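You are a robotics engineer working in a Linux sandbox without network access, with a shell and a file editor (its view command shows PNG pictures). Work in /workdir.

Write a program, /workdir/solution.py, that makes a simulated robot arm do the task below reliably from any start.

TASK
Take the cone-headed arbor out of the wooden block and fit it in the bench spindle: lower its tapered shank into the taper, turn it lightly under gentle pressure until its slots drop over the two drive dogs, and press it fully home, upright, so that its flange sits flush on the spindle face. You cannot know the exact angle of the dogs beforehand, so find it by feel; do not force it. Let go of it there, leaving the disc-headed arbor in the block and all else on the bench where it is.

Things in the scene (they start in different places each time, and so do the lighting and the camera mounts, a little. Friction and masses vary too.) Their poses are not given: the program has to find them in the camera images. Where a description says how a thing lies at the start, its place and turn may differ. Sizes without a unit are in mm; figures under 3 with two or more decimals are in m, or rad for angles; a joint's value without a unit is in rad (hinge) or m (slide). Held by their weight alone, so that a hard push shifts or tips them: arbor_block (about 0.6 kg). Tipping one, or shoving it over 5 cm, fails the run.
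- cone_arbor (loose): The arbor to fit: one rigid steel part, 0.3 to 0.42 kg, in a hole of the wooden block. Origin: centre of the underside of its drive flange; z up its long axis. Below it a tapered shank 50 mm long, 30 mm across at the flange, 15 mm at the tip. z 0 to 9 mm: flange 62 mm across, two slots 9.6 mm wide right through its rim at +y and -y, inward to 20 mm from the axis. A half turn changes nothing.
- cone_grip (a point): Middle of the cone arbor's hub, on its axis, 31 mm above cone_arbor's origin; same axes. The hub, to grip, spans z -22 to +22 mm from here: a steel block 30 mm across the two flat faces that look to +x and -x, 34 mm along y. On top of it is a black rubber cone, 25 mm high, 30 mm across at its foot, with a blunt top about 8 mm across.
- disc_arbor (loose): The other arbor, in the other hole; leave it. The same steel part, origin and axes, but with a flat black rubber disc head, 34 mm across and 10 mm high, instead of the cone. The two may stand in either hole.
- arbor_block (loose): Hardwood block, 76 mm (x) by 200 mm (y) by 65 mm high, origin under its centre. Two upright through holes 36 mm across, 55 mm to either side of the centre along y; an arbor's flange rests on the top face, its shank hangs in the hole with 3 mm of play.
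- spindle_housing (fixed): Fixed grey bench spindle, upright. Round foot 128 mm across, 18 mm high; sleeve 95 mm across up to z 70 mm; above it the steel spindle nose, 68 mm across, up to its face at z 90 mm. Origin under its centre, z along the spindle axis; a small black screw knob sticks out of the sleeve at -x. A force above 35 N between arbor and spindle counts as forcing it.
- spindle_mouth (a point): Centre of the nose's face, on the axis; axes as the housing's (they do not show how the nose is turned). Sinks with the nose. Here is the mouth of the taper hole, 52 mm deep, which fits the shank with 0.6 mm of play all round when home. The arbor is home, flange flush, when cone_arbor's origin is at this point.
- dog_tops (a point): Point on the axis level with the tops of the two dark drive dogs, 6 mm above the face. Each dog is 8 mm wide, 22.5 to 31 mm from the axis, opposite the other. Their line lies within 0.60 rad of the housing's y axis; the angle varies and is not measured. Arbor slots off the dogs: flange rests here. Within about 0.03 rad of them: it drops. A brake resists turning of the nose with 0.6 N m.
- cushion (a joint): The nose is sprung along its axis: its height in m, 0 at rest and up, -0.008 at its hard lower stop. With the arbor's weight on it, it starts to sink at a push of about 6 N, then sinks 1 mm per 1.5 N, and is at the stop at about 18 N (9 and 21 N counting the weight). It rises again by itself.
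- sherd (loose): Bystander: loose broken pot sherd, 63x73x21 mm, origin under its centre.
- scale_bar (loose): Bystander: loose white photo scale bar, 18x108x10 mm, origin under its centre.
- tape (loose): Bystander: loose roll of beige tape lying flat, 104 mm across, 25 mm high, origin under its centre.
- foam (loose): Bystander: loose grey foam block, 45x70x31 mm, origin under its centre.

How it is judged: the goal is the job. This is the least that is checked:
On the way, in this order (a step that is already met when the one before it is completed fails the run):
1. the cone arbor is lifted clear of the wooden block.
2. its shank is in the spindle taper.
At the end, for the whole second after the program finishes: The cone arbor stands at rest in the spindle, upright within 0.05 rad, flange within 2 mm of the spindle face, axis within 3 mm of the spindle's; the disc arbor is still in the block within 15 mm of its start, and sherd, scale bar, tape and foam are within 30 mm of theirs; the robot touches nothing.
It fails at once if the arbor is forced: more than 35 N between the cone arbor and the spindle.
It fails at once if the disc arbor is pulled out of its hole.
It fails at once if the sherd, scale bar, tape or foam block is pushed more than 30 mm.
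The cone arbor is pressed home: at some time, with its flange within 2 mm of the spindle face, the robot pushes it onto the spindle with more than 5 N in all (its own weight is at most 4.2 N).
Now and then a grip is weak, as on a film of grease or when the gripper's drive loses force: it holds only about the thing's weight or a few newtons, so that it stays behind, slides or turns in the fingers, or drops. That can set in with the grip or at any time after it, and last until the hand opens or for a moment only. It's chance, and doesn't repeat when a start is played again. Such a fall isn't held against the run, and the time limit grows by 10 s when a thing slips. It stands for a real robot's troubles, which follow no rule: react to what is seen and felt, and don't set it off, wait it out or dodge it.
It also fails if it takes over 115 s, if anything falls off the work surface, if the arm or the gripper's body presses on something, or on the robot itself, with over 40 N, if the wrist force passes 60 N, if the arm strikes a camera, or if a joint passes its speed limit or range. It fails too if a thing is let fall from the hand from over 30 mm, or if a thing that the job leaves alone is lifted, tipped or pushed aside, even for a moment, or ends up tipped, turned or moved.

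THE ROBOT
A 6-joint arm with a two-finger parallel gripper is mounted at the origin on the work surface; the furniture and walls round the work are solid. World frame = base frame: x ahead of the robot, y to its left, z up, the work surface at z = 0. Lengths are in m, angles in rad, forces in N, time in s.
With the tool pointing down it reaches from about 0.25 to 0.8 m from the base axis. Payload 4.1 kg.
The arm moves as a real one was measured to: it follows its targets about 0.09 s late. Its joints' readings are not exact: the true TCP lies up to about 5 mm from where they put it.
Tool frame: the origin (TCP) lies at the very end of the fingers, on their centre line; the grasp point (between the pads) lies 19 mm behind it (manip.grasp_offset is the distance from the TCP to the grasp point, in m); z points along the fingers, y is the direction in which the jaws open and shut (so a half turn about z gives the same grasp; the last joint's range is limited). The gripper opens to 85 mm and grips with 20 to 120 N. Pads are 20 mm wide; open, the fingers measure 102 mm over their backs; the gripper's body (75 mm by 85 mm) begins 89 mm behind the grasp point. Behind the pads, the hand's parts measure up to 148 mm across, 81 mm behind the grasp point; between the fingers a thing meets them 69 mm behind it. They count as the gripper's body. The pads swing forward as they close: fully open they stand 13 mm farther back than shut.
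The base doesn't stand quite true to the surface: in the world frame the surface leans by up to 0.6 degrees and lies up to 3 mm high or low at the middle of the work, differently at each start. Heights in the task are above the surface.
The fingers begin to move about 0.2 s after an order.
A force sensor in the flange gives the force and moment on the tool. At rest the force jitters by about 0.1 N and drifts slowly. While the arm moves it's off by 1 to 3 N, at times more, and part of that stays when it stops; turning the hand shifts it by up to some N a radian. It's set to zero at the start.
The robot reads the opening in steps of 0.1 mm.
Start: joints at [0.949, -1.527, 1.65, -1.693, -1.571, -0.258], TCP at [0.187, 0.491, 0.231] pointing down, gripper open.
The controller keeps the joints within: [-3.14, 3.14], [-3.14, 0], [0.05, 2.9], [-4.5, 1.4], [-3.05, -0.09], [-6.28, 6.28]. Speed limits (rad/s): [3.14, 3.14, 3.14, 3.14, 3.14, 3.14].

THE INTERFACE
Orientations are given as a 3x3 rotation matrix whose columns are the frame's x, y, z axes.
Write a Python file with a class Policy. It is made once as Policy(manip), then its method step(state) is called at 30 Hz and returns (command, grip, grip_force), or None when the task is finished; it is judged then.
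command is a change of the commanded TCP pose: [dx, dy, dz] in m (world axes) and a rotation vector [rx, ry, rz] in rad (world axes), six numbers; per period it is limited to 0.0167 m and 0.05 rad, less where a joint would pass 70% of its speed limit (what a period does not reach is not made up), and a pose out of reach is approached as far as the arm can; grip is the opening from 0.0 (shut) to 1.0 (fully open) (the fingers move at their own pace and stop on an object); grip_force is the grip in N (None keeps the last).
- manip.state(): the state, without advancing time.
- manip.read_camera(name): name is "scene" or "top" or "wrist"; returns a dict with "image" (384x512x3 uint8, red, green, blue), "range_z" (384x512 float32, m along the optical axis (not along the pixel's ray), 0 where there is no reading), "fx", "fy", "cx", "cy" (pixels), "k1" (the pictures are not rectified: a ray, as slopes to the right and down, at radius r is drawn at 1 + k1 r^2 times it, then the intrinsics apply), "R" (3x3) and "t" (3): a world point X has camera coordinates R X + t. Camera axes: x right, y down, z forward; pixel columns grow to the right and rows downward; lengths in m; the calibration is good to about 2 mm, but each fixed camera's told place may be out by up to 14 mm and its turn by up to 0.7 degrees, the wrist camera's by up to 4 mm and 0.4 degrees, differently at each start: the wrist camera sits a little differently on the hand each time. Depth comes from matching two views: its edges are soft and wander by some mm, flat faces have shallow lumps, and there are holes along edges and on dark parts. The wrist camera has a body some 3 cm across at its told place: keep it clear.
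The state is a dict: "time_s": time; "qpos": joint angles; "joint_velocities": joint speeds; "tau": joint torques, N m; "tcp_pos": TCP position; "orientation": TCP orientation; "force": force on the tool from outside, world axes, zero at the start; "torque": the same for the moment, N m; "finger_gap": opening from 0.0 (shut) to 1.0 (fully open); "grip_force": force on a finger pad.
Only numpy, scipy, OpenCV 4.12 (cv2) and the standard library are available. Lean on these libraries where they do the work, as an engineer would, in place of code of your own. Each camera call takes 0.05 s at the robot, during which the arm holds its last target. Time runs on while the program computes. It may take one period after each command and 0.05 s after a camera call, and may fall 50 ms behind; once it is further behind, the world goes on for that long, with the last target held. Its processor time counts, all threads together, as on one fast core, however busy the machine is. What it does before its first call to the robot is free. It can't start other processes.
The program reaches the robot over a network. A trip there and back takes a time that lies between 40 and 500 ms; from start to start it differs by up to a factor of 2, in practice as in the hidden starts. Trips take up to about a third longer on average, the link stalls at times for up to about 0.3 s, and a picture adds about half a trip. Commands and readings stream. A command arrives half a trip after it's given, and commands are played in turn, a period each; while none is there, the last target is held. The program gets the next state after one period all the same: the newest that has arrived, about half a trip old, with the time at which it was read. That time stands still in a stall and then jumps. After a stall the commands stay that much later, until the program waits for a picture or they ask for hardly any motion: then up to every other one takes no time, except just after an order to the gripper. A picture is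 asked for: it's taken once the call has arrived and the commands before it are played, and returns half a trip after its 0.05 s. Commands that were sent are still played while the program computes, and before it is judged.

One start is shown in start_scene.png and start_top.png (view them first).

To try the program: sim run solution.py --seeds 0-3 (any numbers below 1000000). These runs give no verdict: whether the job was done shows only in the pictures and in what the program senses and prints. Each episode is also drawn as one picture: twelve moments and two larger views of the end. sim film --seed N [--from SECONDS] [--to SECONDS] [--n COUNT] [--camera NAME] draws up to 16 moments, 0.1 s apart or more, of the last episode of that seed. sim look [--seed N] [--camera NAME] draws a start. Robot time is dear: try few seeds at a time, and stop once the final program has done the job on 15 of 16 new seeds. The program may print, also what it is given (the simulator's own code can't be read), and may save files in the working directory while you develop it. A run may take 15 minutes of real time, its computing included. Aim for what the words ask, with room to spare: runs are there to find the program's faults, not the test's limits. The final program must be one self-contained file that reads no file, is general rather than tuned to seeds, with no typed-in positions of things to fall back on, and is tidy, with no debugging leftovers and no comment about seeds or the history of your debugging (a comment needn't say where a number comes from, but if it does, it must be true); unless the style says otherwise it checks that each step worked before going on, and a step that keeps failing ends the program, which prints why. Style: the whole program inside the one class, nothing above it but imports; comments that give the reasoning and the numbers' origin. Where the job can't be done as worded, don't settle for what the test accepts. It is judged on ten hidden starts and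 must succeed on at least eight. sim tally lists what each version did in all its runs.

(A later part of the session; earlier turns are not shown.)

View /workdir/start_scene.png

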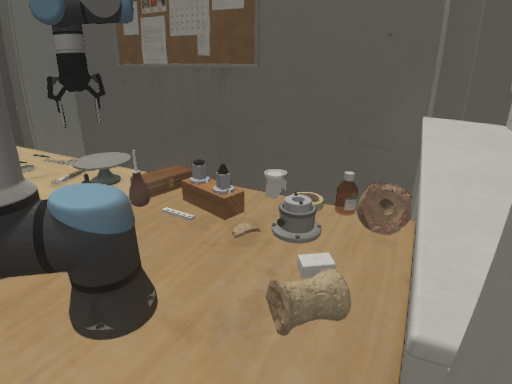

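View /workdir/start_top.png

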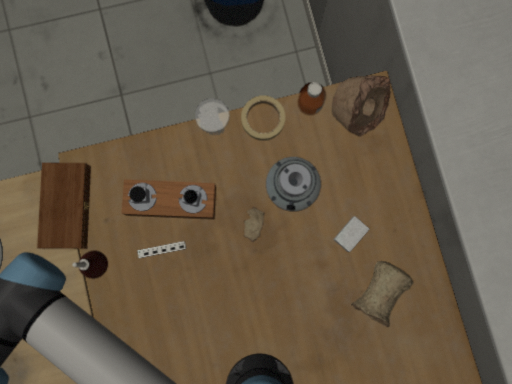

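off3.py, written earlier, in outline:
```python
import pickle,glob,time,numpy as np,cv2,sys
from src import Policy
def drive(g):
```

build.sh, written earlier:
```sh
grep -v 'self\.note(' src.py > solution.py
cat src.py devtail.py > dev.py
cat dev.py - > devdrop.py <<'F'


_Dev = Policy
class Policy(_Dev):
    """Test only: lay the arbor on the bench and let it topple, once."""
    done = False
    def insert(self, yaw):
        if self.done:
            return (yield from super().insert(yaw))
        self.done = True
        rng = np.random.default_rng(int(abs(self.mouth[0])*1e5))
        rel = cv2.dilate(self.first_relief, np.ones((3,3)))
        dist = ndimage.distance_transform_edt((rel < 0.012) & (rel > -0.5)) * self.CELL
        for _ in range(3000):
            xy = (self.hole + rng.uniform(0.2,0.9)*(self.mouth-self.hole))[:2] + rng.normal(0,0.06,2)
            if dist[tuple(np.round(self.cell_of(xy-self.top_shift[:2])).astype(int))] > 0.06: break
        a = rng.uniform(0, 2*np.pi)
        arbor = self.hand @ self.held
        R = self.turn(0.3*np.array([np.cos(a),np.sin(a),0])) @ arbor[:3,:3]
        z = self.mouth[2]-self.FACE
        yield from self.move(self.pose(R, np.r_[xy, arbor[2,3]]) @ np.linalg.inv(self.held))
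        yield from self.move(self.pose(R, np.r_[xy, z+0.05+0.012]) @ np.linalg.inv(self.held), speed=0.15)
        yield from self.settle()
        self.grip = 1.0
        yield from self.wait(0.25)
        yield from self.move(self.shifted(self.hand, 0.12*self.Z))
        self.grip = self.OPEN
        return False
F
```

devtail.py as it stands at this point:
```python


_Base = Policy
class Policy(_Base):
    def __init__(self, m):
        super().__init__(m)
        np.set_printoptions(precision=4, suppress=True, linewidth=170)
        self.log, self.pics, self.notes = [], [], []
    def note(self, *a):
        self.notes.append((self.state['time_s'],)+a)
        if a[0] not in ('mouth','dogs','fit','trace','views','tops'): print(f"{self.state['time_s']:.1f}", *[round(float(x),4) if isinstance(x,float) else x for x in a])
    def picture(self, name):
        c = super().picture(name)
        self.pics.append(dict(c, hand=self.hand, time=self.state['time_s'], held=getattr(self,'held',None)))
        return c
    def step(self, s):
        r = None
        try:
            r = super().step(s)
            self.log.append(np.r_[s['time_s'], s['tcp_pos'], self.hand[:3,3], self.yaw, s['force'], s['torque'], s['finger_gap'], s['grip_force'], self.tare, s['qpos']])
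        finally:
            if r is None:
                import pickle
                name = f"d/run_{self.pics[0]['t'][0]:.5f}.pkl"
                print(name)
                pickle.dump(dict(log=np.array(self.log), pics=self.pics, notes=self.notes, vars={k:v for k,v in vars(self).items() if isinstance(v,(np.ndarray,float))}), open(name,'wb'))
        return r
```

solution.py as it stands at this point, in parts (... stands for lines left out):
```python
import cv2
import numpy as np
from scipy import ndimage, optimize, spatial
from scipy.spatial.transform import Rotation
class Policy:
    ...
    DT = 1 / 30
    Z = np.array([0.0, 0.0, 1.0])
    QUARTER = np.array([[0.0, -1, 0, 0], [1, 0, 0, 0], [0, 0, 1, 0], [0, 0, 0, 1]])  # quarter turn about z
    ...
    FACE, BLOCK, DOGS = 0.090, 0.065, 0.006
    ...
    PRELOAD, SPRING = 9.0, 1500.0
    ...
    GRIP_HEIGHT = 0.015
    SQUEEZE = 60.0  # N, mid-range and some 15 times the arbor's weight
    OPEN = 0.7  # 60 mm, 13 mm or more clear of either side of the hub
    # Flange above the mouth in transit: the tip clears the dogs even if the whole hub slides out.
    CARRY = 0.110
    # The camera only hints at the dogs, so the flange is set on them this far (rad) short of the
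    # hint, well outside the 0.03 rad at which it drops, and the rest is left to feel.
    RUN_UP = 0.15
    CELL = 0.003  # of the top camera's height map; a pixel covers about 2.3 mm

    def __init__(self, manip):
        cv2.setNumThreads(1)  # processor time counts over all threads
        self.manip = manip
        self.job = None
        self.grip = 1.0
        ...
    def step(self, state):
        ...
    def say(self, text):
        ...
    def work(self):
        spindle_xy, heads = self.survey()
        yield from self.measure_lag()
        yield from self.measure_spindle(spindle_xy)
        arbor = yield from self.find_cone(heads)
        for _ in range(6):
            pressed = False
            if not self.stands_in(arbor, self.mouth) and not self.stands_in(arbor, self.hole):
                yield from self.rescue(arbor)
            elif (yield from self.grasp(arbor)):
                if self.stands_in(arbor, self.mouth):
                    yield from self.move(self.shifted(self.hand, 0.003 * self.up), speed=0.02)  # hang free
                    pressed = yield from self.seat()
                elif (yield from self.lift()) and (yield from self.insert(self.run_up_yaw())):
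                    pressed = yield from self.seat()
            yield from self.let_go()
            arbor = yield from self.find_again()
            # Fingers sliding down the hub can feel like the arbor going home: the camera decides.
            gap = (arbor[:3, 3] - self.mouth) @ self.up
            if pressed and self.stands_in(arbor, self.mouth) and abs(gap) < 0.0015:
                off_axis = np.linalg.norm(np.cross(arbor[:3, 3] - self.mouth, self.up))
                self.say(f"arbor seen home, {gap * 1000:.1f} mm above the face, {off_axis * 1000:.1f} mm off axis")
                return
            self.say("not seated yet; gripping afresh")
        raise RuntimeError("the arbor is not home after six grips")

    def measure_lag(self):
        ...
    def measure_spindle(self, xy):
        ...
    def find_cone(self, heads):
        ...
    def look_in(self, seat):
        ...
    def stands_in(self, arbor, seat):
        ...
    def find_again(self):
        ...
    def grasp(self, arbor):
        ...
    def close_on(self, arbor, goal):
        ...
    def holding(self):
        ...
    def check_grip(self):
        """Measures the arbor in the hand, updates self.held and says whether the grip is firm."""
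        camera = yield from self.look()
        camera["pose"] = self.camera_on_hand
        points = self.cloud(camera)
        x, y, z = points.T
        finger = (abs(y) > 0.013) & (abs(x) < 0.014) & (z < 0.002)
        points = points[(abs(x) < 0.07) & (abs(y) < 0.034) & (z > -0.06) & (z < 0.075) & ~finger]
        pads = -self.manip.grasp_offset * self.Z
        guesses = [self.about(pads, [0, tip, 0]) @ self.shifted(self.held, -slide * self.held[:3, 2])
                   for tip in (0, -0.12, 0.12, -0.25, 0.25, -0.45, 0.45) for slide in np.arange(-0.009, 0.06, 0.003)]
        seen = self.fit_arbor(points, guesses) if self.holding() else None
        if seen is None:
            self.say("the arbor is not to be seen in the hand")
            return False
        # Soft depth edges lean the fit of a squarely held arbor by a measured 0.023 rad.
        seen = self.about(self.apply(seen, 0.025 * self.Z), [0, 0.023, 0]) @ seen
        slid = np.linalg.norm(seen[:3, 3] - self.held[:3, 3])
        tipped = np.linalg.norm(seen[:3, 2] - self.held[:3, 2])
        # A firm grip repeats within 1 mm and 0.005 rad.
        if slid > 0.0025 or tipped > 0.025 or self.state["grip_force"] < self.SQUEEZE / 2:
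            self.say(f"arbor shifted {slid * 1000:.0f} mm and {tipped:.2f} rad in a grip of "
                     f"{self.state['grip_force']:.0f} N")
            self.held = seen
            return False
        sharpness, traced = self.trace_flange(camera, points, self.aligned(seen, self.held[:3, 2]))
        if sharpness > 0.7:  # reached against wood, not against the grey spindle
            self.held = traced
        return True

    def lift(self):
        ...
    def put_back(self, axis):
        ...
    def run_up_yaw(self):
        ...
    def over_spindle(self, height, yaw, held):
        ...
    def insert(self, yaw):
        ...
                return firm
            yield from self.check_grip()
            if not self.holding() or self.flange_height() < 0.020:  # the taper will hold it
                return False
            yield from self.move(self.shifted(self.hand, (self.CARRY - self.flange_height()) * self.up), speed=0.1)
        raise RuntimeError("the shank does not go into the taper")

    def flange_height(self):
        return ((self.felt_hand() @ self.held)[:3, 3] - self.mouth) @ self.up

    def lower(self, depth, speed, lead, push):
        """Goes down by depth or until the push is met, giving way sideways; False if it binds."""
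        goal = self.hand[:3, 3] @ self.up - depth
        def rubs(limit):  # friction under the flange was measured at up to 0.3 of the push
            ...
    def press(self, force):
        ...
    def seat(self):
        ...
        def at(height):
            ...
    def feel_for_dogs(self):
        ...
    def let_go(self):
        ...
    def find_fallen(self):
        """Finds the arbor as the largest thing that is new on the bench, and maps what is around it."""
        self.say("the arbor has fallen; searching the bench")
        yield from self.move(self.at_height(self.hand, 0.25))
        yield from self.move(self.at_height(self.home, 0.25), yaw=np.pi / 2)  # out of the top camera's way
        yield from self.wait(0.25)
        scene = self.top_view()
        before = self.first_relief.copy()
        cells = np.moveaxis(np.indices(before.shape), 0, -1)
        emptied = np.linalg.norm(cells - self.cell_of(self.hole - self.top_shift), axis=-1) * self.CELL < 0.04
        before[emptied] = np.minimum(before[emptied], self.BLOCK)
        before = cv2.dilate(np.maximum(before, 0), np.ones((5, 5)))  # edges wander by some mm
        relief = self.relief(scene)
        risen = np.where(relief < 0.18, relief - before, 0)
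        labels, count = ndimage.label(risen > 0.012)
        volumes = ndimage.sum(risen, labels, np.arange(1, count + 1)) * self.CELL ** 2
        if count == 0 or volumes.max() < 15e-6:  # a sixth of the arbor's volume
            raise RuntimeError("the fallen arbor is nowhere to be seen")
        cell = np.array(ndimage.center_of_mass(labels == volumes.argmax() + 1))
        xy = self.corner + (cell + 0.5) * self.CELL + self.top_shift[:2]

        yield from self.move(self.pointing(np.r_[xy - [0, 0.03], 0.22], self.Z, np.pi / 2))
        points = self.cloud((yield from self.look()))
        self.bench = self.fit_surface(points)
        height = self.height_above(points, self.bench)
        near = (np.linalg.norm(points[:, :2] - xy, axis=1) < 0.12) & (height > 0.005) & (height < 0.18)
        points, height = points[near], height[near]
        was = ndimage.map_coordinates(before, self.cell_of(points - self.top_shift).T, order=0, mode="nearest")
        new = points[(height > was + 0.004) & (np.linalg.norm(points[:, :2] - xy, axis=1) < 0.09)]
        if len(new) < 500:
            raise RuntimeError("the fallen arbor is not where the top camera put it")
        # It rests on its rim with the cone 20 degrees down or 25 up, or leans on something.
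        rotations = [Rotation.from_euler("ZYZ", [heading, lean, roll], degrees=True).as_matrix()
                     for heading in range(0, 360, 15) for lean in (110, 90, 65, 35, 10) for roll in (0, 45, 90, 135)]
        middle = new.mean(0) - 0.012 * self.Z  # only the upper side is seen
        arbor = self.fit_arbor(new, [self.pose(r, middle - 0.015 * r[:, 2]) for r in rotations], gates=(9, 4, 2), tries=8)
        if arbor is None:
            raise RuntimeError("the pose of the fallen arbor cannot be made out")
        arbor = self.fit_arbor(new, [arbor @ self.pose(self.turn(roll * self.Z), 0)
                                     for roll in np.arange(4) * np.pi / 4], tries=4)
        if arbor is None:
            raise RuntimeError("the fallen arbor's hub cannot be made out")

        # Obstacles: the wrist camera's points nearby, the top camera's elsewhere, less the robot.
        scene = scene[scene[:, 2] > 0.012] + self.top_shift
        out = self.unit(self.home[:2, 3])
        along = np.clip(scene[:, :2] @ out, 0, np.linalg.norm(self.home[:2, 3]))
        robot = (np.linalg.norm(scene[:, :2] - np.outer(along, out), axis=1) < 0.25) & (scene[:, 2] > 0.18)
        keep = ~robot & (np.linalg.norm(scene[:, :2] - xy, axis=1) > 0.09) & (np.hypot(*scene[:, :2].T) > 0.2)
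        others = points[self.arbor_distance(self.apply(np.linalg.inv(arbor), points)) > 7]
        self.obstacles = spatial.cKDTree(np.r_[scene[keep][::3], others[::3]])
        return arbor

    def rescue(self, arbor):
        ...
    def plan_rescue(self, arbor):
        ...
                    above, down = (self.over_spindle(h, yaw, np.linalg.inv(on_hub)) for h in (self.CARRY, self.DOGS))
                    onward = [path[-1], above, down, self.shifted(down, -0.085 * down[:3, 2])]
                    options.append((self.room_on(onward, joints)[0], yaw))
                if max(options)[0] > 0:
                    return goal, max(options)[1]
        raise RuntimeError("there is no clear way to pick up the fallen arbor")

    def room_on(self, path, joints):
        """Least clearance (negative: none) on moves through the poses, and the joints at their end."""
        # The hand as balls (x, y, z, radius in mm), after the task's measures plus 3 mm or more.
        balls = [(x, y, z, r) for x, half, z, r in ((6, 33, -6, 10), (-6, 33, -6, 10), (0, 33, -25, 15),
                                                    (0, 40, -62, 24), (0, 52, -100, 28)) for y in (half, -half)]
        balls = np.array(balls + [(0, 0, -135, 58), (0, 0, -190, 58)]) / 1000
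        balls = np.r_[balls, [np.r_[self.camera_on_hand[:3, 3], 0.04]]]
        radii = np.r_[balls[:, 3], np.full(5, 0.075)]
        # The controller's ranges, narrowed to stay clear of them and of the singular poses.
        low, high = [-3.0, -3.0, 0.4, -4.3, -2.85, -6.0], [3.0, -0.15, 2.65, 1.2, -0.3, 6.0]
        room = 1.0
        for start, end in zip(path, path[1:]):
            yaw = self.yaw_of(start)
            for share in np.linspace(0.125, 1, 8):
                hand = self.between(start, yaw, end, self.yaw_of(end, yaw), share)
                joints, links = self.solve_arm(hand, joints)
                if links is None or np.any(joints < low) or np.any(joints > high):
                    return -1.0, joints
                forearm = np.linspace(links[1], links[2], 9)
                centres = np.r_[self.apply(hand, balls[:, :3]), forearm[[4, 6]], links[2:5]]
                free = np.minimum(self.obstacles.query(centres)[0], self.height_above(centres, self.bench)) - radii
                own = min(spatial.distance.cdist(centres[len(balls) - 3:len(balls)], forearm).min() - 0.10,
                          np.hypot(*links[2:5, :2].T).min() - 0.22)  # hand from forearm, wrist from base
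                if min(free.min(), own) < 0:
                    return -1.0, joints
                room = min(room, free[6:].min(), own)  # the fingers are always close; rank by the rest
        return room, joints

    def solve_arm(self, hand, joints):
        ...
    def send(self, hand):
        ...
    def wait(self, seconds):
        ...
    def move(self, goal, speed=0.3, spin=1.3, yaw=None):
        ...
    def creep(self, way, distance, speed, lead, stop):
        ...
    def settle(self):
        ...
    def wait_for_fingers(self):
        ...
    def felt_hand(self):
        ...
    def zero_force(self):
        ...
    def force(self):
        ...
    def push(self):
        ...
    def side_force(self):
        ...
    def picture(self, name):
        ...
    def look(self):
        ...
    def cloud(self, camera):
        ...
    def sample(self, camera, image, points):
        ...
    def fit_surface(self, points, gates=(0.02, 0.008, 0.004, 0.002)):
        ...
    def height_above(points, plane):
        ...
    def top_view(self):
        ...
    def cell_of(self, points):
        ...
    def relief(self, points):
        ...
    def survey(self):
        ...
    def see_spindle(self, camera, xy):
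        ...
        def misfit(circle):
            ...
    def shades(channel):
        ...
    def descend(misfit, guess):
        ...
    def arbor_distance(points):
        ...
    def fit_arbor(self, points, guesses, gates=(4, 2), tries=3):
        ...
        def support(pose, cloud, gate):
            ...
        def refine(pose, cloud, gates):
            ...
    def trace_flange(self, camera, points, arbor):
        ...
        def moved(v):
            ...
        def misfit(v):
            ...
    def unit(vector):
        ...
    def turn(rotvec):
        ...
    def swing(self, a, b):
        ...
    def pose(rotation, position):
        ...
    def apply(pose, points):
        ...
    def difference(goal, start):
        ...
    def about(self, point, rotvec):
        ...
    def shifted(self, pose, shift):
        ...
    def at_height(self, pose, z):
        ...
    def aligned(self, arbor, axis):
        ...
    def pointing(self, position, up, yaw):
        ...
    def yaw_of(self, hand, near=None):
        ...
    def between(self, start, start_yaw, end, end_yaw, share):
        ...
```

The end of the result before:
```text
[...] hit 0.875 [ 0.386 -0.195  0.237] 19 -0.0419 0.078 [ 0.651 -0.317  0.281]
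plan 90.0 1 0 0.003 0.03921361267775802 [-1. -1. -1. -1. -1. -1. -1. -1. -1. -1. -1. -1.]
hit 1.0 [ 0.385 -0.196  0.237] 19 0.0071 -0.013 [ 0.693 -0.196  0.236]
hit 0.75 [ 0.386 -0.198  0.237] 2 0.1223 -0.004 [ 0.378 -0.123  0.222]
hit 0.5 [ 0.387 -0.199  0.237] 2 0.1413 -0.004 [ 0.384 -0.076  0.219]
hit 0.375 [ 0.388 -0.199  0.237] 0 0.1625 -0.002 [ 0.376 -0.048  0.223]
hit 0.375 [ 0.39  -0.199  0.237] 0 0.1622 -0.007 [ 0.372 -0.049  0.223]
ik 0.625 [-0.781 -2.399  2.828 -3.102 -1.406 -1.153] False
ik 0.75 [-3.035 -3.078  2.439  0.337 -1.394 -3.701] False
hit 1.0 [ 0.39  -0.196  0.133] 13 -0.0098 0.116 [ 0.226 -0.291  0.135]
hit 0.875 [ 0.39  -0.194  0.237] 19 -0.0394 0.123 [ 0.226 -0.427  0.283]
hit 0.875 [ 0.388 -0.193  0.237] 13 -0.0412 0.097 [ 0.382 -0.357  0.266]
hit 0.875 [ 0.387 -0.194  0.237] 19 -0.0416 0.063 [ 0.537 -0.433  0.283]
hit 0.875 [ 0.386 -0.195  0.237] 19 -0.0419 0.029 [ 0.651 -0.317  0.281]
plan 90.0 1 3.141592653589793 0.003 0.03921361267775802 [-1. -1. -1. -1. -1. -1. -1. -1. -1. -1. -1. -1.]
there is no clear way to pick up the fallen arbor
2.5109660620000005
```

```bash
cd /workdir; cat > off4.py <<'E'
import sys; sys.argv=['','none']
from off3 import *
from scipy import spatial
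from scipy.spatial.transform import Rotation
from multiprocessing import Pool
def job(a):
    f,seed=a; rng=np.random.default_rng(seed)
    d,p=load(f); p.picture=lambda n:dict(d['pics'][0]); sc=p.top_view()
    sc=sc[sc[:,2]>.012]+p.top_shift; out=p.unit(p.home[:2,3]); al=np.clip(sc[:,:2]@out,0,.52)
    sc=sc[~((np.linalg.norm(sc[:,:2]-np.outer(al,out),axis=1)<.25)&(sc[:,2]>.18))&(np.hypot(*sc[:,:2].T)>.2)&~((np.linalg.norm(sc[:,:2]-p.hole[:2],axis=1)<.04)&(sc[:,2]>.072))]
    p.obstacles=spatial.cKDTree(sc[::2]); p.bench=np.array([0,0,p.mouth[2]-.09])
    while 1:
        xy=(p.hole+rng.uniform(.2,1)*(p.mouth-p.hole))[:2]+rng.normal(0,.06,2)
        A=p.pose(Rotation.from_euler('ZYZ',[rng.uniform(0,360),106,90*rng.integers(2)],degrees=True).as_matrix(),np.r_[xy,p.bench[2]+.032])
        if p.arbor_distance(p.apply(np.linalg.inv(A),sc)).min()>2 and p.obstacles.query(A[:3,3])[0]>.03 and xy[0]<.6: break
    p.hand=p.pointing(np.r_[xy-[0,.03],.22],p.Z,np.pi/2); p.yaw=np.pi/2
    q=np.array([0,-1.5,1.9,-2,-1.57,-1.5]); q,_=p.solve_arm(p.hand,q); p.state={'qpos':q,'time_s':0}
    n=[]; p.note=lambda *a:n.append(a) if a[0]=='plan' else 0
    t=time.process_time()
    try: r=p.plan_rescue(A); ok=r[1] is not None
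    except RuntimeError: ok=None
    return f,xy,round(np.degrees(np.arctan2(A[1,2],A[0,2]))),ok,len(n),n[-1][1] if n else None,round(time.process_time()-t,1)
with Pool(4) as P: R=P.map(job,[(f,s+100*i) for i,f in enumerate(('d/run_0.01811.pkl','d/run_0.03880.pkl')) for s in range(20)])
for r in R: print(*r)
print(np.mean([r[3]==True for r in R]),np.mean([r[3]==False for r in R]))
E
OMP_NUM_THREADS=1 python3 off4.py
```

```text
d/run_0.01811.pkl [0.445 0.018] 6 True 1 70.0 0.5
d/run_0.01811.pkl [ 0.403 -0.002] 69 True 1 70.0 0.7
d/run_0.01811.pkl [0.424 0.021] 33 None 2 90.0 1.2
d/run_0.01811.pkl [0.438 0.017] 135 None 2 90.0 2.4
d/run_0.01811.pkl [0.441 0.027] 29 None 2 90.0 1.2
d/run_0.01811.pkl [ 0.371 -0.036] -109 None 0 None 0.7
d/run_0.01811.pkl [0.514 0.062] -115 True 1 80.0 0.7
d/run_0.01811.pkl [ 0.372 -0.125] 108 None 0 None 0.8
d/run_0.01811.pkl [0.5   0.004] 67 True 2 80.0 0.8
d/run_0.01811.pkl [0.333 0.099] 2 True 1 80.0 1.3
d/run_0.01811.pkl [0.482 0.007] -53 None 0 None 1.4
d/run_0.01811.pkl [0.504 0.049] 12 None 4 90.0 1.3
d/run_0.01811.pkl [ 0.339 -0.071] -85 True 1 70.0 0.5
d/run_0.01811.pkl [ 0.267 -0.002] 94 True 1 59.99999999999999 0.4
d/run_0.01811.pkl [0.456 0.026] 168 True 1 80.0 0.6
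d/run_0.01811.pkl [0.39  0.052] 149 None 0 None 0.7
d/run_0.01811.pkl [ 0.547 -0.065] -35 None 0 None 0.5
d/run_0.01811.pkl [0.418 0.033] 144 True 1 70.0 1.0
d/run_0.01811.pkl [0.414 0.037] 140 True 1 59.99999999999999 0.4
d/run_0.01811.pkl [0.514 0.043] 22 None 0 None 0.6
d/run_0.03880.pkl [ 0.411 -0.111] 15 True 1 59.99999999999999 0.3
d/run_0.03880.pkl [ 0.268 -0.148] -147 True 1 80.0 0.6
d/run_0.03880.pkl [0.549 0.062] 107 None 0 None 1.1
d/run_0.03880.pkl [ 0.506 -0.03 ] 59 True 2 80.0 1.3
d/run_0.03880.pkl [ 0.528 -0.155] -128 True 1 80.0 0.5
d/run_0.03880.pkl [0.476 0.009] -178 None 2 90.0 1.1
d/run_0.03880.pkl [ 0.486 -0.02 ] -131 True 1 70.0 0.5
d/run_0.03880.pkl [ 0.497 -0.074] 15 True 1 70.0 0.9
d/run_0.03880.pkl [ 0.54  -0.169] -130 True 1 80.0 1.0
d/run_0.03880.pkl [ 0.472 -0.088] 119 True 1 59.99999999999999 0.5
d/run_0.03880.pkl [ 0.423 -0.095] 35 True 1 70.0 0.5
d/run_0.03880.pkl [ 0.465 -0.062] 28 True 1 59.99999999999999 0.3
d/run_0.03880.pkl [ 0.477 -0.019] 6 True 1 59.99999999999999 0.3
d/run_0.03880.pkl [0.454 0.023] -140 True 1 59.99999999999999 0.3
d/run_0.03880.pkl [ 0.375 -0.283] -56 None 0 None 0.2
d/run_0.03880.pkl [ 0.281 -0.169] -64 None 0 None 0.6
d/run_0.03880.pkl [ 0.49  -0.104] -17 True 1 80.0 0.4
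d/run_0.03880.pkl [ 0.451 -0.008] 65 None 2 90.0 1.1
d/run_0.03880.pkl [ 0.414 -0.114] 112 True 1 59.99999999999999 0.3
d/run_0.03880.pkl [ 0.497 -0.237] 52 None 6 90.0 1.5
0.6 0.0
```

```bash
cd /workdir; sed -i "s/> 0.06: break/> 0.085: break/" build.sh; sed -i "s/'trace','views','tops'/'trace','views','tops','hit','ik'/" devtail.py; sh build.sh; sim run devdrop.py --seeds 10-12
```

```text
seed 10: stopped at 25.06 s: the force at the wrist passed 60 N (25.06 s, 0.45 s of it while the program computed)
  peaks (forces smoothed over 0.04 s; joint_speed as a share of its limit): {'wrist_N': 63.18, 'joint_speed': 0.41}
  printed:
    0.0 match 0.9127
    20.1 width 0.0302
    21.2 grip 0.0004 0.0032 [-0.0001 -0.0004  0.0151] [-0.0031  0.0002 -1.    ] [-0.9999 -0.0141  0.0031]
    23.0 grip 0.0004 0.0039 [-0.     -0.0001  0.0151] [-0.0038 -0.0004 -1.    ] [-0.9999 -0.0155  0.0039]
seed 11: ran (88.65 s, 1.03 s of it while the program computed)
  peaks (forces smoothed over 0.04 s; joint_speed as a share of its limit): {'wrist_N': 11.86, 'joint_speed': 0.42}
  printed:
    0.0 match 0.9163
    19.7 width 0.0302
    20.8 grip 0.0014 0.0001 [-0.0014 -0.0001  0.0149] [ 0.0001  0.0001 -1.    ] [-0.9999 -0.0162 -0.0001]
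    22.5 grip 0.0018 0.0035 [-0.0015 -0.      0.0149] [ 0.0019 -0.0029 -1.    ] [-0.9998 -0.0184 -0.0019]
     32.9 s: the arbor has fallen; searching the bench
     41.6 s: not seated yet; gripping afresh
    41.6 plan 60.0 2 0 0.009 0.0035 [ 0.0199  0.0041 -1.      0.0008  0.0006 -1.     -1.     -1.     -1.     -1.      0.0249  0.024 ]
    50.0 width 0.0332
    51.0 grip 0.0036 0.0311 [ 0.0283 -0.0001  0.0114] [-0.8501 -0.0016 -0.5266] [-0.005   1.      0.0051]
     51.0 s: arbor shifted 4 mm and 0.03 rad in a grip of 61 N
    59.6 grip 0.0004 0.0038 [ 0.0287 -0.0001  0.0112] [-0.852  -0.0001 -0.5236] [ 0.0013  1.     -0.0023]
     67.2 s: not seated yet; gripping afresh
    72.8 width 0.0301
    74.6 press 0.0052 0.0067 [-2.6757  1.5826 11.2172]
     81.0 s: push of 11 N fell away after a turn of -0.43 rad
    81.5 side [-5.2473 -0.6394  1.4733] 0.0044
    83.7 press -0.003 0.0011 [-4.9569  2.3049 14.9952]
     83.7 s: pressed with 15 N
     87.0 s: arbor seen home, 0.2 mm above the face, 0.3 mm off axis
    d/run_0.02019.pkl
seed 12: ran (41.05 s, 1.09 s of it while the program computed)
  peaks (forces smoothed over 0.04 s; joint_speed as a share of its limit): {'wrist_N': 7.56, 'joint_speed': 0.41}
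  printed:
    0.0 match 0.8988
    18.8 width 0.0299
    19.7 grip 0.0005 0.0022 [-0.0004  0.      0.0152] [-0.0019 -0.0012 -1.    ] [-0.9998 -0.0193  0.0019]
    21.3 grip 0.0005 0.0039 [-0.0005  0.0001  0.0151] [ 0.0011 -0.0037 -1.    ] [-0.9999 -0.0164 -0.0011]
     31.9 s: the arbor has fallen; searching the bench
     38.6 s: not seated yet; gripping afresh
    38.6 plan 90.0 1 0 0.015 0.0345 [-1. -1. -1. -1. -1. -1. -1. -1. -1. -1. -1. -1.]
    38.6 plan 90.0 1 3.1416 0.015 0.0345 [-1. -1. -1. -1. -1. -1. -1. -1. -1. -1. -1. -1.]
    38.6 plan 90.0 1 0 0.009 0.0367 [-1. -1. -1. -1. -1. -1. -1. -1. -1. -1. -1. -1.]
    38.6 plan 90.0 1 3.1416 0.009 0.0367 [-1. -1. -1. -1. -1. -1. -1. -1. -1. -1. -1. -1.]
    38.6 plan 90.0 1 0 0.003 0.0389 [-1. -1. -1. -1. -1. -1. -1. -1. -1. -1. -1. -1.]
    38.6 plan 90.0 1 3.1416 0.003 0.0389 [-1. -1. -1. -1. -1. -1. -1. -1. -1. -1. -1. -1.]
    Gave up: there is no clear way to pick up the fallen arbor.
    d/run_0.01398.pkl
seed 10 drawn, picture: /workdir/pics/film_20_10.png
seed 11 drawn, picture: /workdir/pics/film_20_11.png
seed 12 drawn, picture: /workdir/pics/film_20_12.png
3 run
```

```bash
cd /workdir; sim film --seed 11 --from 46 --to 70 --n 16; python3 - <<'E'
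import pickle,numpy as np,cv2
d=pickle.load(open('d/run_0.01398.pkl','rb'))
cv2.imwrite('m.png',np.vstack([np.hstack([c['image'][...,::-1] for c in (d['pics'][-2],d['pics'][-1])]),cv2.resize(cv2.imread('pics/film_20_10.png')[675:],(1024,384))]))
E
```

View /workdir/m.png

```text
picture: /workdir/pics/part_0_11.png
```

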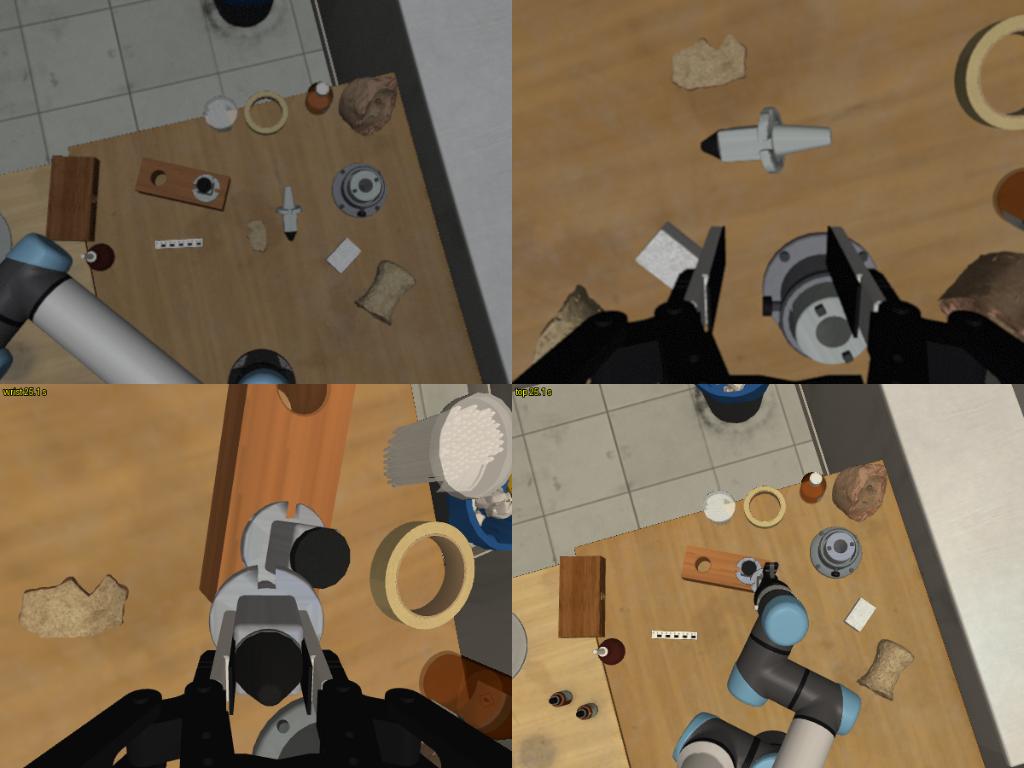

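View /workdir/pics/part_0_11.png

```bash
cd /workdir; python3 - <<'E'
import pickle,numpy as np,cv2
np.set_printoptions(precision=4, suppress=True, linewidth=170)
d=pickle.load(open('d/run_0.02019.pkl','rb'))
for n in d['notes']:
    if n[1] in('fit','trace'): print(*n)
for c in d['pics'][5:9]: print(c['time'], None if c['held'] is None else c['held'][:3,3])
E
```

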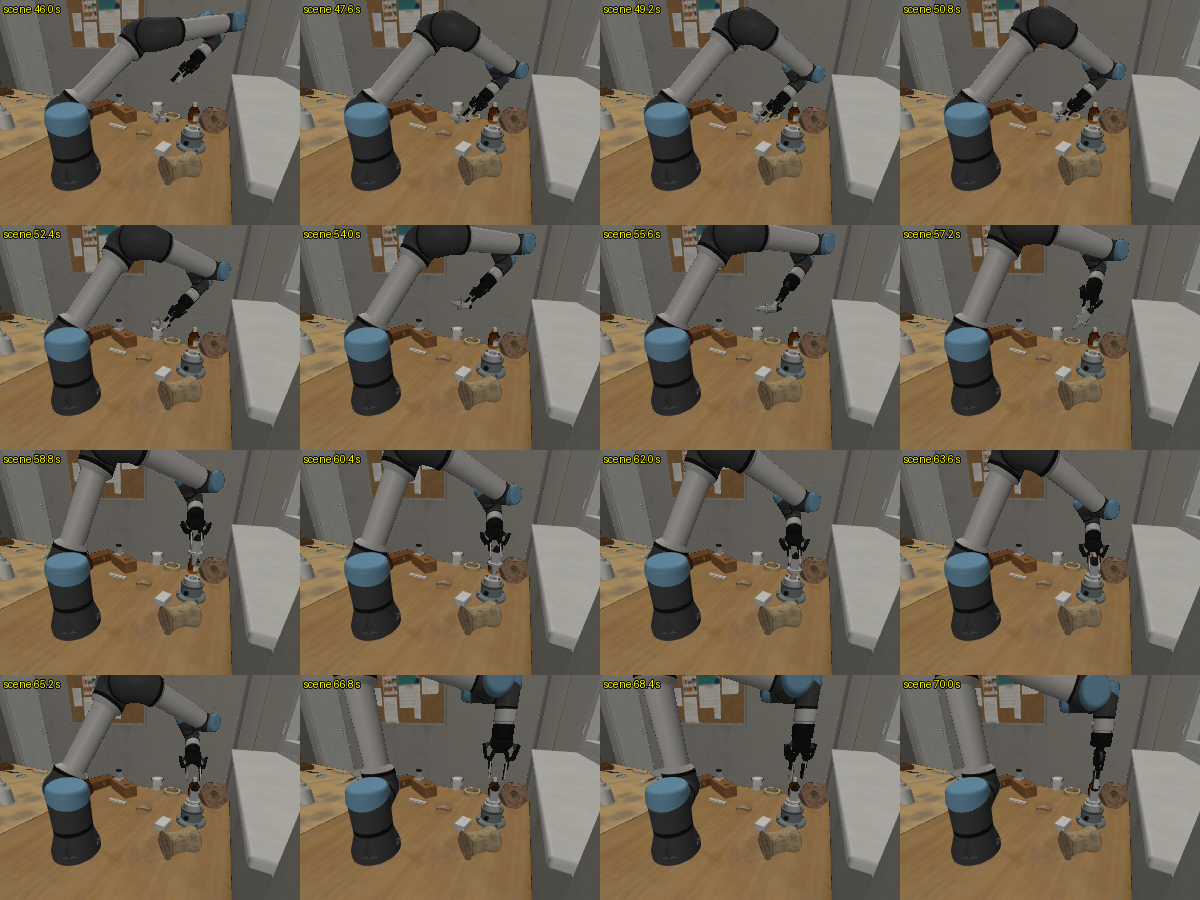

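```text
15.725 fit 5153 3849.3603732664023 [0.4236 0.1972 0.0618] [-0.0031  0.014   0.9999] -2.033961895158689
15.725 trace 80 [ 0.0405 -1.1454  0.5311] -0.7744103670120239
15.725 trace 80 [-1.0883 -0.0634 -0.3107] -0.5168291330337524
20.75 fit 20068 7351.723921143151 [-0.002  -0.0001  0.0149] [ 0.0231  0.0001 -0.9997] -3.125403252661785
20.75 trace 66 [-0.1699 -1.6849  0.5636] -0.7676880955696106
22.4667 fit 8983 7145.157927032333 [-0.002  -0.      0.0149] [ 0.0249 -0.0029 -0.9997] -3.1232176735706974
22.4667 trace 66 [-0.2517 -1.3734  0.62  ] -0.5713068246841431
41.5917 fit 4102 3076.552146922872 [0.4966 0.031  0.0291] [ 0.8259 -0.4763 -0.3017] 1.0559804703266567
41.5917 fit 4102 3076.551427104426 [0.4966 0.031  0.0291] [ 0.8259 -0.4763 -0.3017] 1.0559810163917946
51.0 fit 21258 11637.264087502215 [ 0.028  -0.0001  0.0119] [-0.8378 -0.0016 -0.546 ] 1.5759202289315595
59.6083 fit 14429 11398.3579944749 [ 0.0284 -0.0001  0.0117] [-0.8397 -0.0001 -0.5431] 1.5694826254016936
59.6083 trace 75 [-1.8029 -0.1089  2.2768] -0.17605409026145935
67.2417 fit 5303 4058.42857128813 [ 0.4074 -0.2199  0.0942] [0.0099 0.0178 0.9998] 2.0995023990503414
87.0417 fit 5244 3913.5673694144575 [ 0.4067 -0.2206  0.0881] [-0.0083  0.0228  0.9997] 1.627873958123031
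15.375 None
20.3917 [ 0.    -0.     0.015]
22.1083 [0.0003 0.0001 0.0153]
29.3833 [0.0003 0.0001 0.0153]
```

```bash
cd /workdir; python3 - <<'E'
import re
s=open('/workdir/src.py').read()
def R(a,b):
    global s
    assert s.count(a)==1,a
    s=s.replace(a,b)
def rep(name,new):
    global s
    m=re.search(r'    def %s\(self.*?(?=\n    (def |@static|# ---))'%name,s,re.S)
    s=s[:m.start()]+new.strip('\n')+'\n'+s[m.end():]
R('''                    yield from self.move(self.shifted(self.hand, 0.003 * self.up), speed=0.02)  # hang free
''','''                    yield from self.hang_free()
''')
R('''    def flange_height(self):''','''    def hang_free(self):
        """Takes the weight of an arbor gripped in the spindle and, unless it is home, starts it anew."""
        on_dogs = self.flange_height() > self.DOGS - 0.002
        yield from self.move(self.shifted(self.hand, 0.003 * self.up), speed=0.02)
        if on_dogs:
            height = ((self.hand @ self.held)[:3, 3] - self.mouth) @ self.up
            yield from self.move(self.over_spindle(height, self.run_up_yaw(), self.held), speed=0.02, spin=0.8)

    def flange_height(self):''')
R('''        slid = np.linalg.norm(seen[:3, 3] - self.held[:3, 3])
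''','''        shift = seen[:3, 3] - self.held[:3, 3]
        slid = np.linalg.norm(shift)
''')
R('''        # A firm grip repeats within 1 mm and 0.005 rad.
        if slid > 0.0025 or tipped > 0.025 or self.state["grip_force"] < self.SQUEEZE / 2:
''','''        # A firm grip was measured to repeat within 0.6 mm along the fingers, 2 mm across and 0.005 rad.
        if abs(shift[2]) > 0.002 or slid > 0.004 or tipped > 0.025 or self.state["grip_force"] < self.SQUEEZE / 2:
''')
a=s.index("        if len(new) < 500:"); b=s.index("        # Obstacles: the wrist")
s=s[:a]+"        arbor = self.fit_fallen(new)\n\n"+s[b:]
rep('rescue','''
    def fit_fallen(self, points):
        if len(points) < 500:
            raise RuntimeError("the fallen arbor is not where it was expected")
        # It rests on its rim with the cone about 20 degrees down or 25 up, or leans on something.
        rotations = [Rotation.from_euler("ZYZ", [heading, lean, roll], degrees=True).as_matrix()
                     for heading in range(0, 360, 15) for lean in (110, 90, 65, 35, 10) for roll in (0, 45, 90, 135)]
        middle = points.mean(0) - 0.012 * self.Z  # only the upper side is seen
        arbor = self.fit_arbor(points, [self.pose(r, middle - 0.015 * r[:, 2]) for r in rotations], (9, 4, 2), 8)
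        if arbor is not None:  # the roll shows least, so try it again on its own
            rolls = [arbor @ self.pose(self.turn(roll * self.Z), 0) for roll in np.arange(4) * np.pi / 4]
            arbor = self.fit_arbor(points, rolls, tries=4)
        if arbor is None:
            raise RuntimeError("the pose of the fallen arbor cannot be made out")
        return arbor

    def rescue(self, arbor):
        """Picks a fallen arbor up with the hand aslant, rights it and lowers it into the taper."""
        plan = self.plan_righting(arbor)
        if plan is None:
            arbor = yield from self.move_to_open(arbor)
            if arbor is None:
                return
            plan = self.plan_righting(arbor)
        if plan is None:
            raise RuntimeError("there is no clear way to right the fallen arbor")
        goal, yaw = plan
        if (yield from self.pick_up(arbor, goal)):
            yield from self.move(self.over_spindle(self.CARRY, yaw, self.held), speed=0.25, spin=1.0)
            yield from self.insert(yaw)

    def pick_up(self, arbor, goal):
        yield from self.move(self.above(goal), speed=0.25, spin=1.0)
        yield from self.close_on(arbor, goal)  # any hold on the hub will do for this
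        yield from self.move(self.shifted(self.hand, 0.012 * self.Z), speed=0.05)
        yield from self.check_grip()  # the closing jaws shift it a little
        if not self.holding() or self.state["grip_force"] < self.SQUEEZE / 2:
            return False
        yield from self.move(self.at_height(self.hand, self.CLEAR), speed=0.2)
        return self.holding()

    def move_to_open(self, arbor):
        """Lays an awkwardly placed arbor where it can be righted; returns its pose, None if it slips."""
        goal, spot, laid = self.plan_move(arbor)
        if not (yield from self.pick_up(arbor, goal)):
            return None
        goal = laid @ np.linalg.inv(self.held)
        yield from self.move(self.at_height(goal, self.CLEAR), speed=0.25, spin=1.0)
        yield from self.move(self.shifted(goal, 0.008 * self.Z), speed=0.15)
        yield from self.zero_force()
        yield from self.creep(-self.Z, 0.008, 0.02, 0.002, lambda: np.linalg.norm(self.force()) > 5)
        yield from self.let_go()
        yield from self.move(self.at_height(self.hand, 0.20))
        yield from self.move(self.pointing(np.r_[spot, 0.20], self.Z, self.yaw))
        points = self.cloud((yield from self.look()))
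        height = self.height_above(points, self.bench)
        points = points[(np.linalg.norm(points[:, :2] - spot, axis=1) < 0.09) & (height > 0.005) & (height < 0.075)]
        return self.fit_fallen(points[self.obstacles.query(points)[0] > 0.008])

    def above(self, goal):
        return self.at_height(self.shifted(goal, -0.085 * goal[:3, 2]), self.CLEAR)

    def clear_grasps(self, arbor, slants):
        """Yields the grasps of the hub that the hand can get to, as (hand in the arbor's frame, joints).

        Slant is the angle in degrees between the fingers and the arbor's axis.
        """
        for slant in np.radians(slants):
            for depth, side, flip in np.ndindex(3, 4, 2):
                rotation = (self.turn(side * np.pi / 2 * self.Z) @ self.turn([0, slant, 0])
                            @ self.pointing(0, self.Z, flip * np.pi)[:3, :3])
                # The finger ends reach 15, 9 or 3 mm past the middle of the hub.
                on_hub = self.pose(rotation, 0.034 * self.Z + (0.015 - 0.006 * depth) * rotation[:, 2])
                goal = arbor @ on_hub
                if goal[2, 2] < -np.cos(np.radians(53)):  # any flatter, and the wrist is among the clutter
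                    path = [self.hand, self.above(goal), self.shifted(goal, -0.085 * goal[:3, 2]), goal,
                            self.at_height(goal, self.CLEAR)]
                    room, joints = self.room_on(path, self.state["qpos"])
                    if room > 0:
                        yield on_hub, joints

    def plan_righting(self, arbor):
        """The least slanted grasp and the roomiest heading at the spindle that go together, or None."""
        for on_hub, joints in self.clear_grasps(arbor, (0, 20, 30, 40, 50, 60, 70, 80)):
            options = []
            for yaw in np.arange(12) * np.pi / 6:
                over, down = (self.over_spindle(h, yaw, np.linalg.inv(on_hub)) for h in (self.CARRY, self.DOGS))
                path = [self.at_height(arbor @ on_hub, self.CLEAR), over, down, self.shifted(down, -0.085 * down[:3, 2])]
                options.append((self.room_on(path, joints)[0], yaw))
            self.note('plan', np.degrees(np.arccos(-on_hub[2, 2])), np.array(options)[:, 0])
            if max(options)[0] > 0:
                return arbor @ on_hub, max(options)[1]
        return None

    def plan_move(self, arbor):
        """A grasp, the roomiest spot of bare bench in mid-reach, and a good pose to lie in there."""
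        cells = np.argwhere(abs(self.first_relief) < 0.005)[::17]
        spots = self.corner + (cells + 0.5) * self.CELL + self.top_shift[:2]
        on_bench = ndimage.distance_transform_edt(self.first_relief > -0.5)[tuple(cells.T)] * self.CELL > 0.08
        spots = spots[on_bench & (abs(np.hypot(*spots.T) - 0.42) < 0.10) & (np.linalg.norm(spots - arbor[:2, 3], axis=1) < 0.3)]
        room = self.obstacles.query(np.c_[spots, np.full(len(spots), 0.025)])[0]
        if len(spots) == 0 or room.max() < 0.07:  # the arbor is 128 mm long
            raise RuntimeError("there is no room to lay the fallen arbor down")
        spot = spots[room.argmax()]
        # Its lowest point is on one of these circles (z, radius): tip, flange, hub, top of the cone.
        rise = arbor[2, 2]
        lowest = min(z * rise - r * np.sqrt(1 - rise ** 2) for z, r in ((-50, 7.5), (0, 31), (9, 31), (53, 17), (78, 4)))
        height = spot @ self.bench[:2] + self.bench[2] - lowest / 1000 + 0.003
        outward = np.arctan2(spot[1], spot[0]) - np.arctan2(arbor[1, 2], arbor[0, 2])
        for on_hub, joints in self.clear_grasps(arbor, (100, 110, 90, 120, 75, 130, 60, 45, 30)):
            for heading in np.radians((0, 45, -45, 90, -90)):  # the wrist cannot lean towards the base
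                rotation = self.turn((outward + heading) * self.Z) @ arbor[:3, :3]
                laid = self.pose(rotation, np.r_[spot - 0.014 * rotation[:2, 2], height])
                down = laid @ on_hub
                path = [self.at_height(arbor @ on_hub, self.CLEAR), self.at_height(down, self.CLEAR), down]
                if self.room_on(path, joints)[0] > 0 and self.plan_righting(laid) is not None:
                    return arbor @ on_hub, spot, laid
            break  # another grasp would not change where it can be righted
        raise RuntimeError("there is no clear way to pick up the fallen arbor")
''')
rep('plan_rescue','')
s=s.replace("\n\n\n\n    def room_on","\n\n    def room_on").replace("\n\n\n    def room_on","\n\n    def room_on")
R("    CELL = 0.003","    CLEAR = 0.24  # height of the hand at which an arbor, however held, passes over all on the bench\n    CELL = 0.003")
open('/workdir/src.py','w').write(s)
s=open('/workdir/off4.py').read()
s=s.replace('''try: r=p.plan_rescue(A); ok=r[1] is not None
    except RuntimeError: ok=None''','''try:
        ok=p.plan_righting(A) is not None
        if not ok: r=p.plan_move(A); n.append((0,r[1]))
    except RuntimeError as e: ok=str(e)''').replace("'d/run_0.03880.pkl')","'d/run_0.03880.pkl','d/run_0.01398.pkl')").replace("range(20)","range(14)")
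open('/workdir/off4.py','w').write(s)
E
OMP_NUM_THREADS=1 python3 off4.py
```

```text
d/run_0.01811.pkl [0.445 0.018] 6 True 1 70.0 1.2
d/run_0.01811.pkl [ 0.403 -0.002] 69 True 1 70.0 1.1
d/run_0.01811.pkl [0.424 0.021] 33 False 3 [0.226 0.238] 3.1
d/run_0.01811.pkl [0.438 0.017] 135 False 3 [0.232 0.229] 3.1
d/run_0.01811.pkl [0.441 0.027] 29 False 2 [0.238 0.247] 4.7
d/run_0.01811.pkl [ 0.371 -0.036] -109 there is no clear way to pick up the fallen arbor 0 None 2.8
d/run_0.01811.pkl [0.514 0.062] -115 True 1 80.0 1.6
d/run_0.01811.pkl [ 0.372 -0.125] 108 there is no clear way to pick up the fallen arbor 0 None 4.7
d/run_0.01811.pkl [0.5   0.004] 67 True 2 80.0 2.0
d/run_0.01811.pkl [0.333 0.099] 2 True 1 80.0 1.0
d/run_0.01811.pkl [0.482 0.007] -53 there is no clear way to pick up the fallen arbor 0 None 2.3
d/run_0.01811.pkl [0.504 0.049] 12 False 2 [ 0.451 -0.242] 1.7
d/run_0.01811.pkl [ 0.339 -0.071] -85 True 1 70.0 0.6
d/run_0.01811.pkl [ 0.267 -0.002] 94 True 1 59.999999999999986 0.4
d/run_0.03880.pkl [ 0.411 -0.111] 15 True 1 59.999999999999986 0.6
d/run_0.03880.pkl [ 0.268 -0.148] -147 True 1 80.0 1.1
d/run_0.03880.pkl [0.549 0.062] 107 there is no clear way to pick up the fallen arbor 0 None 3.5
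d/run_0.03880.pkl [ 0.506 -0.03 ] 59 True 2 80.0 1.5
d/run_0.03880.pkl [ 0.528 -0.155] -128 True 1 80.0 0.9
d/run_0.03880.pkl [0.476 0.009] -178 False 2 [ 0.481 -0.053] 1.5
d/run_0.03880.pkl [ 0.486 -0.02 ] -131 True 1 70.0 0.5
d/run_0.03880.pkl [ 0.497 -0.074] 15 True 1 70.0 1.0
d/run_0.03880.pkl [ 0.54  -0.169] -130 True 1 80.0 1.3
d/run_0.03880.pkl [ 0.472 -0.088] 119 True 1 59.999999999999986 1.2
d/run_0.03880.pkl [ 0.423 -0.095] 35 True 1 70.0 0.9
d/run_0.03880.pkl [ 0.465 -0.062] 28 True 1 59.999999999999986 0.6
d/run_0.03880.pkl [ 0.477 -0.019] 6 True 1 59.999999999999986 0.6
d/run_0.03880.pkl [0.454 0.023] -140 True 1 59.999999999999986 0.4
d/run_0.01398.pkl [ 0.419 -0.118] 64 True 1 59.999999999999986 0.4
d/run_0.01398.pkl [ 0.405 -0.339] -147 there is no clear way to pick up the fallen arbor 0 None 0.2
d/run_0.01398.pkl [ 0.403 -0.041] -113 True 1 70.0 0.5
d/run_0.01398.pkl [ 0.422 -0.08 ] 83 False 5 [ 0.45  -0.044] 1.6
d/run_0.01398.pkl [ 0.463 -0.041] 154 True 1 70.0 0.5
d/run_0.01398.pkl [ 0.335 -0.143] 137 False 2 [ 0.45  -0.044] 2.0
d/run_0.01398.pkl [ 0.437 -0.084] 116 True 1 59.999999999999986 0.6
d/run_0.01398.pkl [0.398 0.02 ] -121 True 1 59.999999999999986 0.7
d/run_0.01398.pkl [ 0.351 -0.284] -163 False 2 [ 0.45  -0.044] 1.8
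d/run_0.01398.pkl [ 0.426 -0.043] 4 True 1 59.999999999999986 0.6
d/run_0.01398.pkl [ 0.411 -0.082] -138 True 1 59.999999999999986 0.4
d/run_0.01398.pkl [ 0.444 -0.078] -129 False 2 [ 0.45  -0.044] 2.4
d/run_0.01398.pkl [ 0.571 -0.078] 111 there is no clear way to pick up the fallen arbor 0 None 5.4
d/run_0.01398.pkl [ 0.385 -0.104] 143 False 2 [ 0.45  -0.044] 2.2
0.6190476190476191 0.23809523809523808
```

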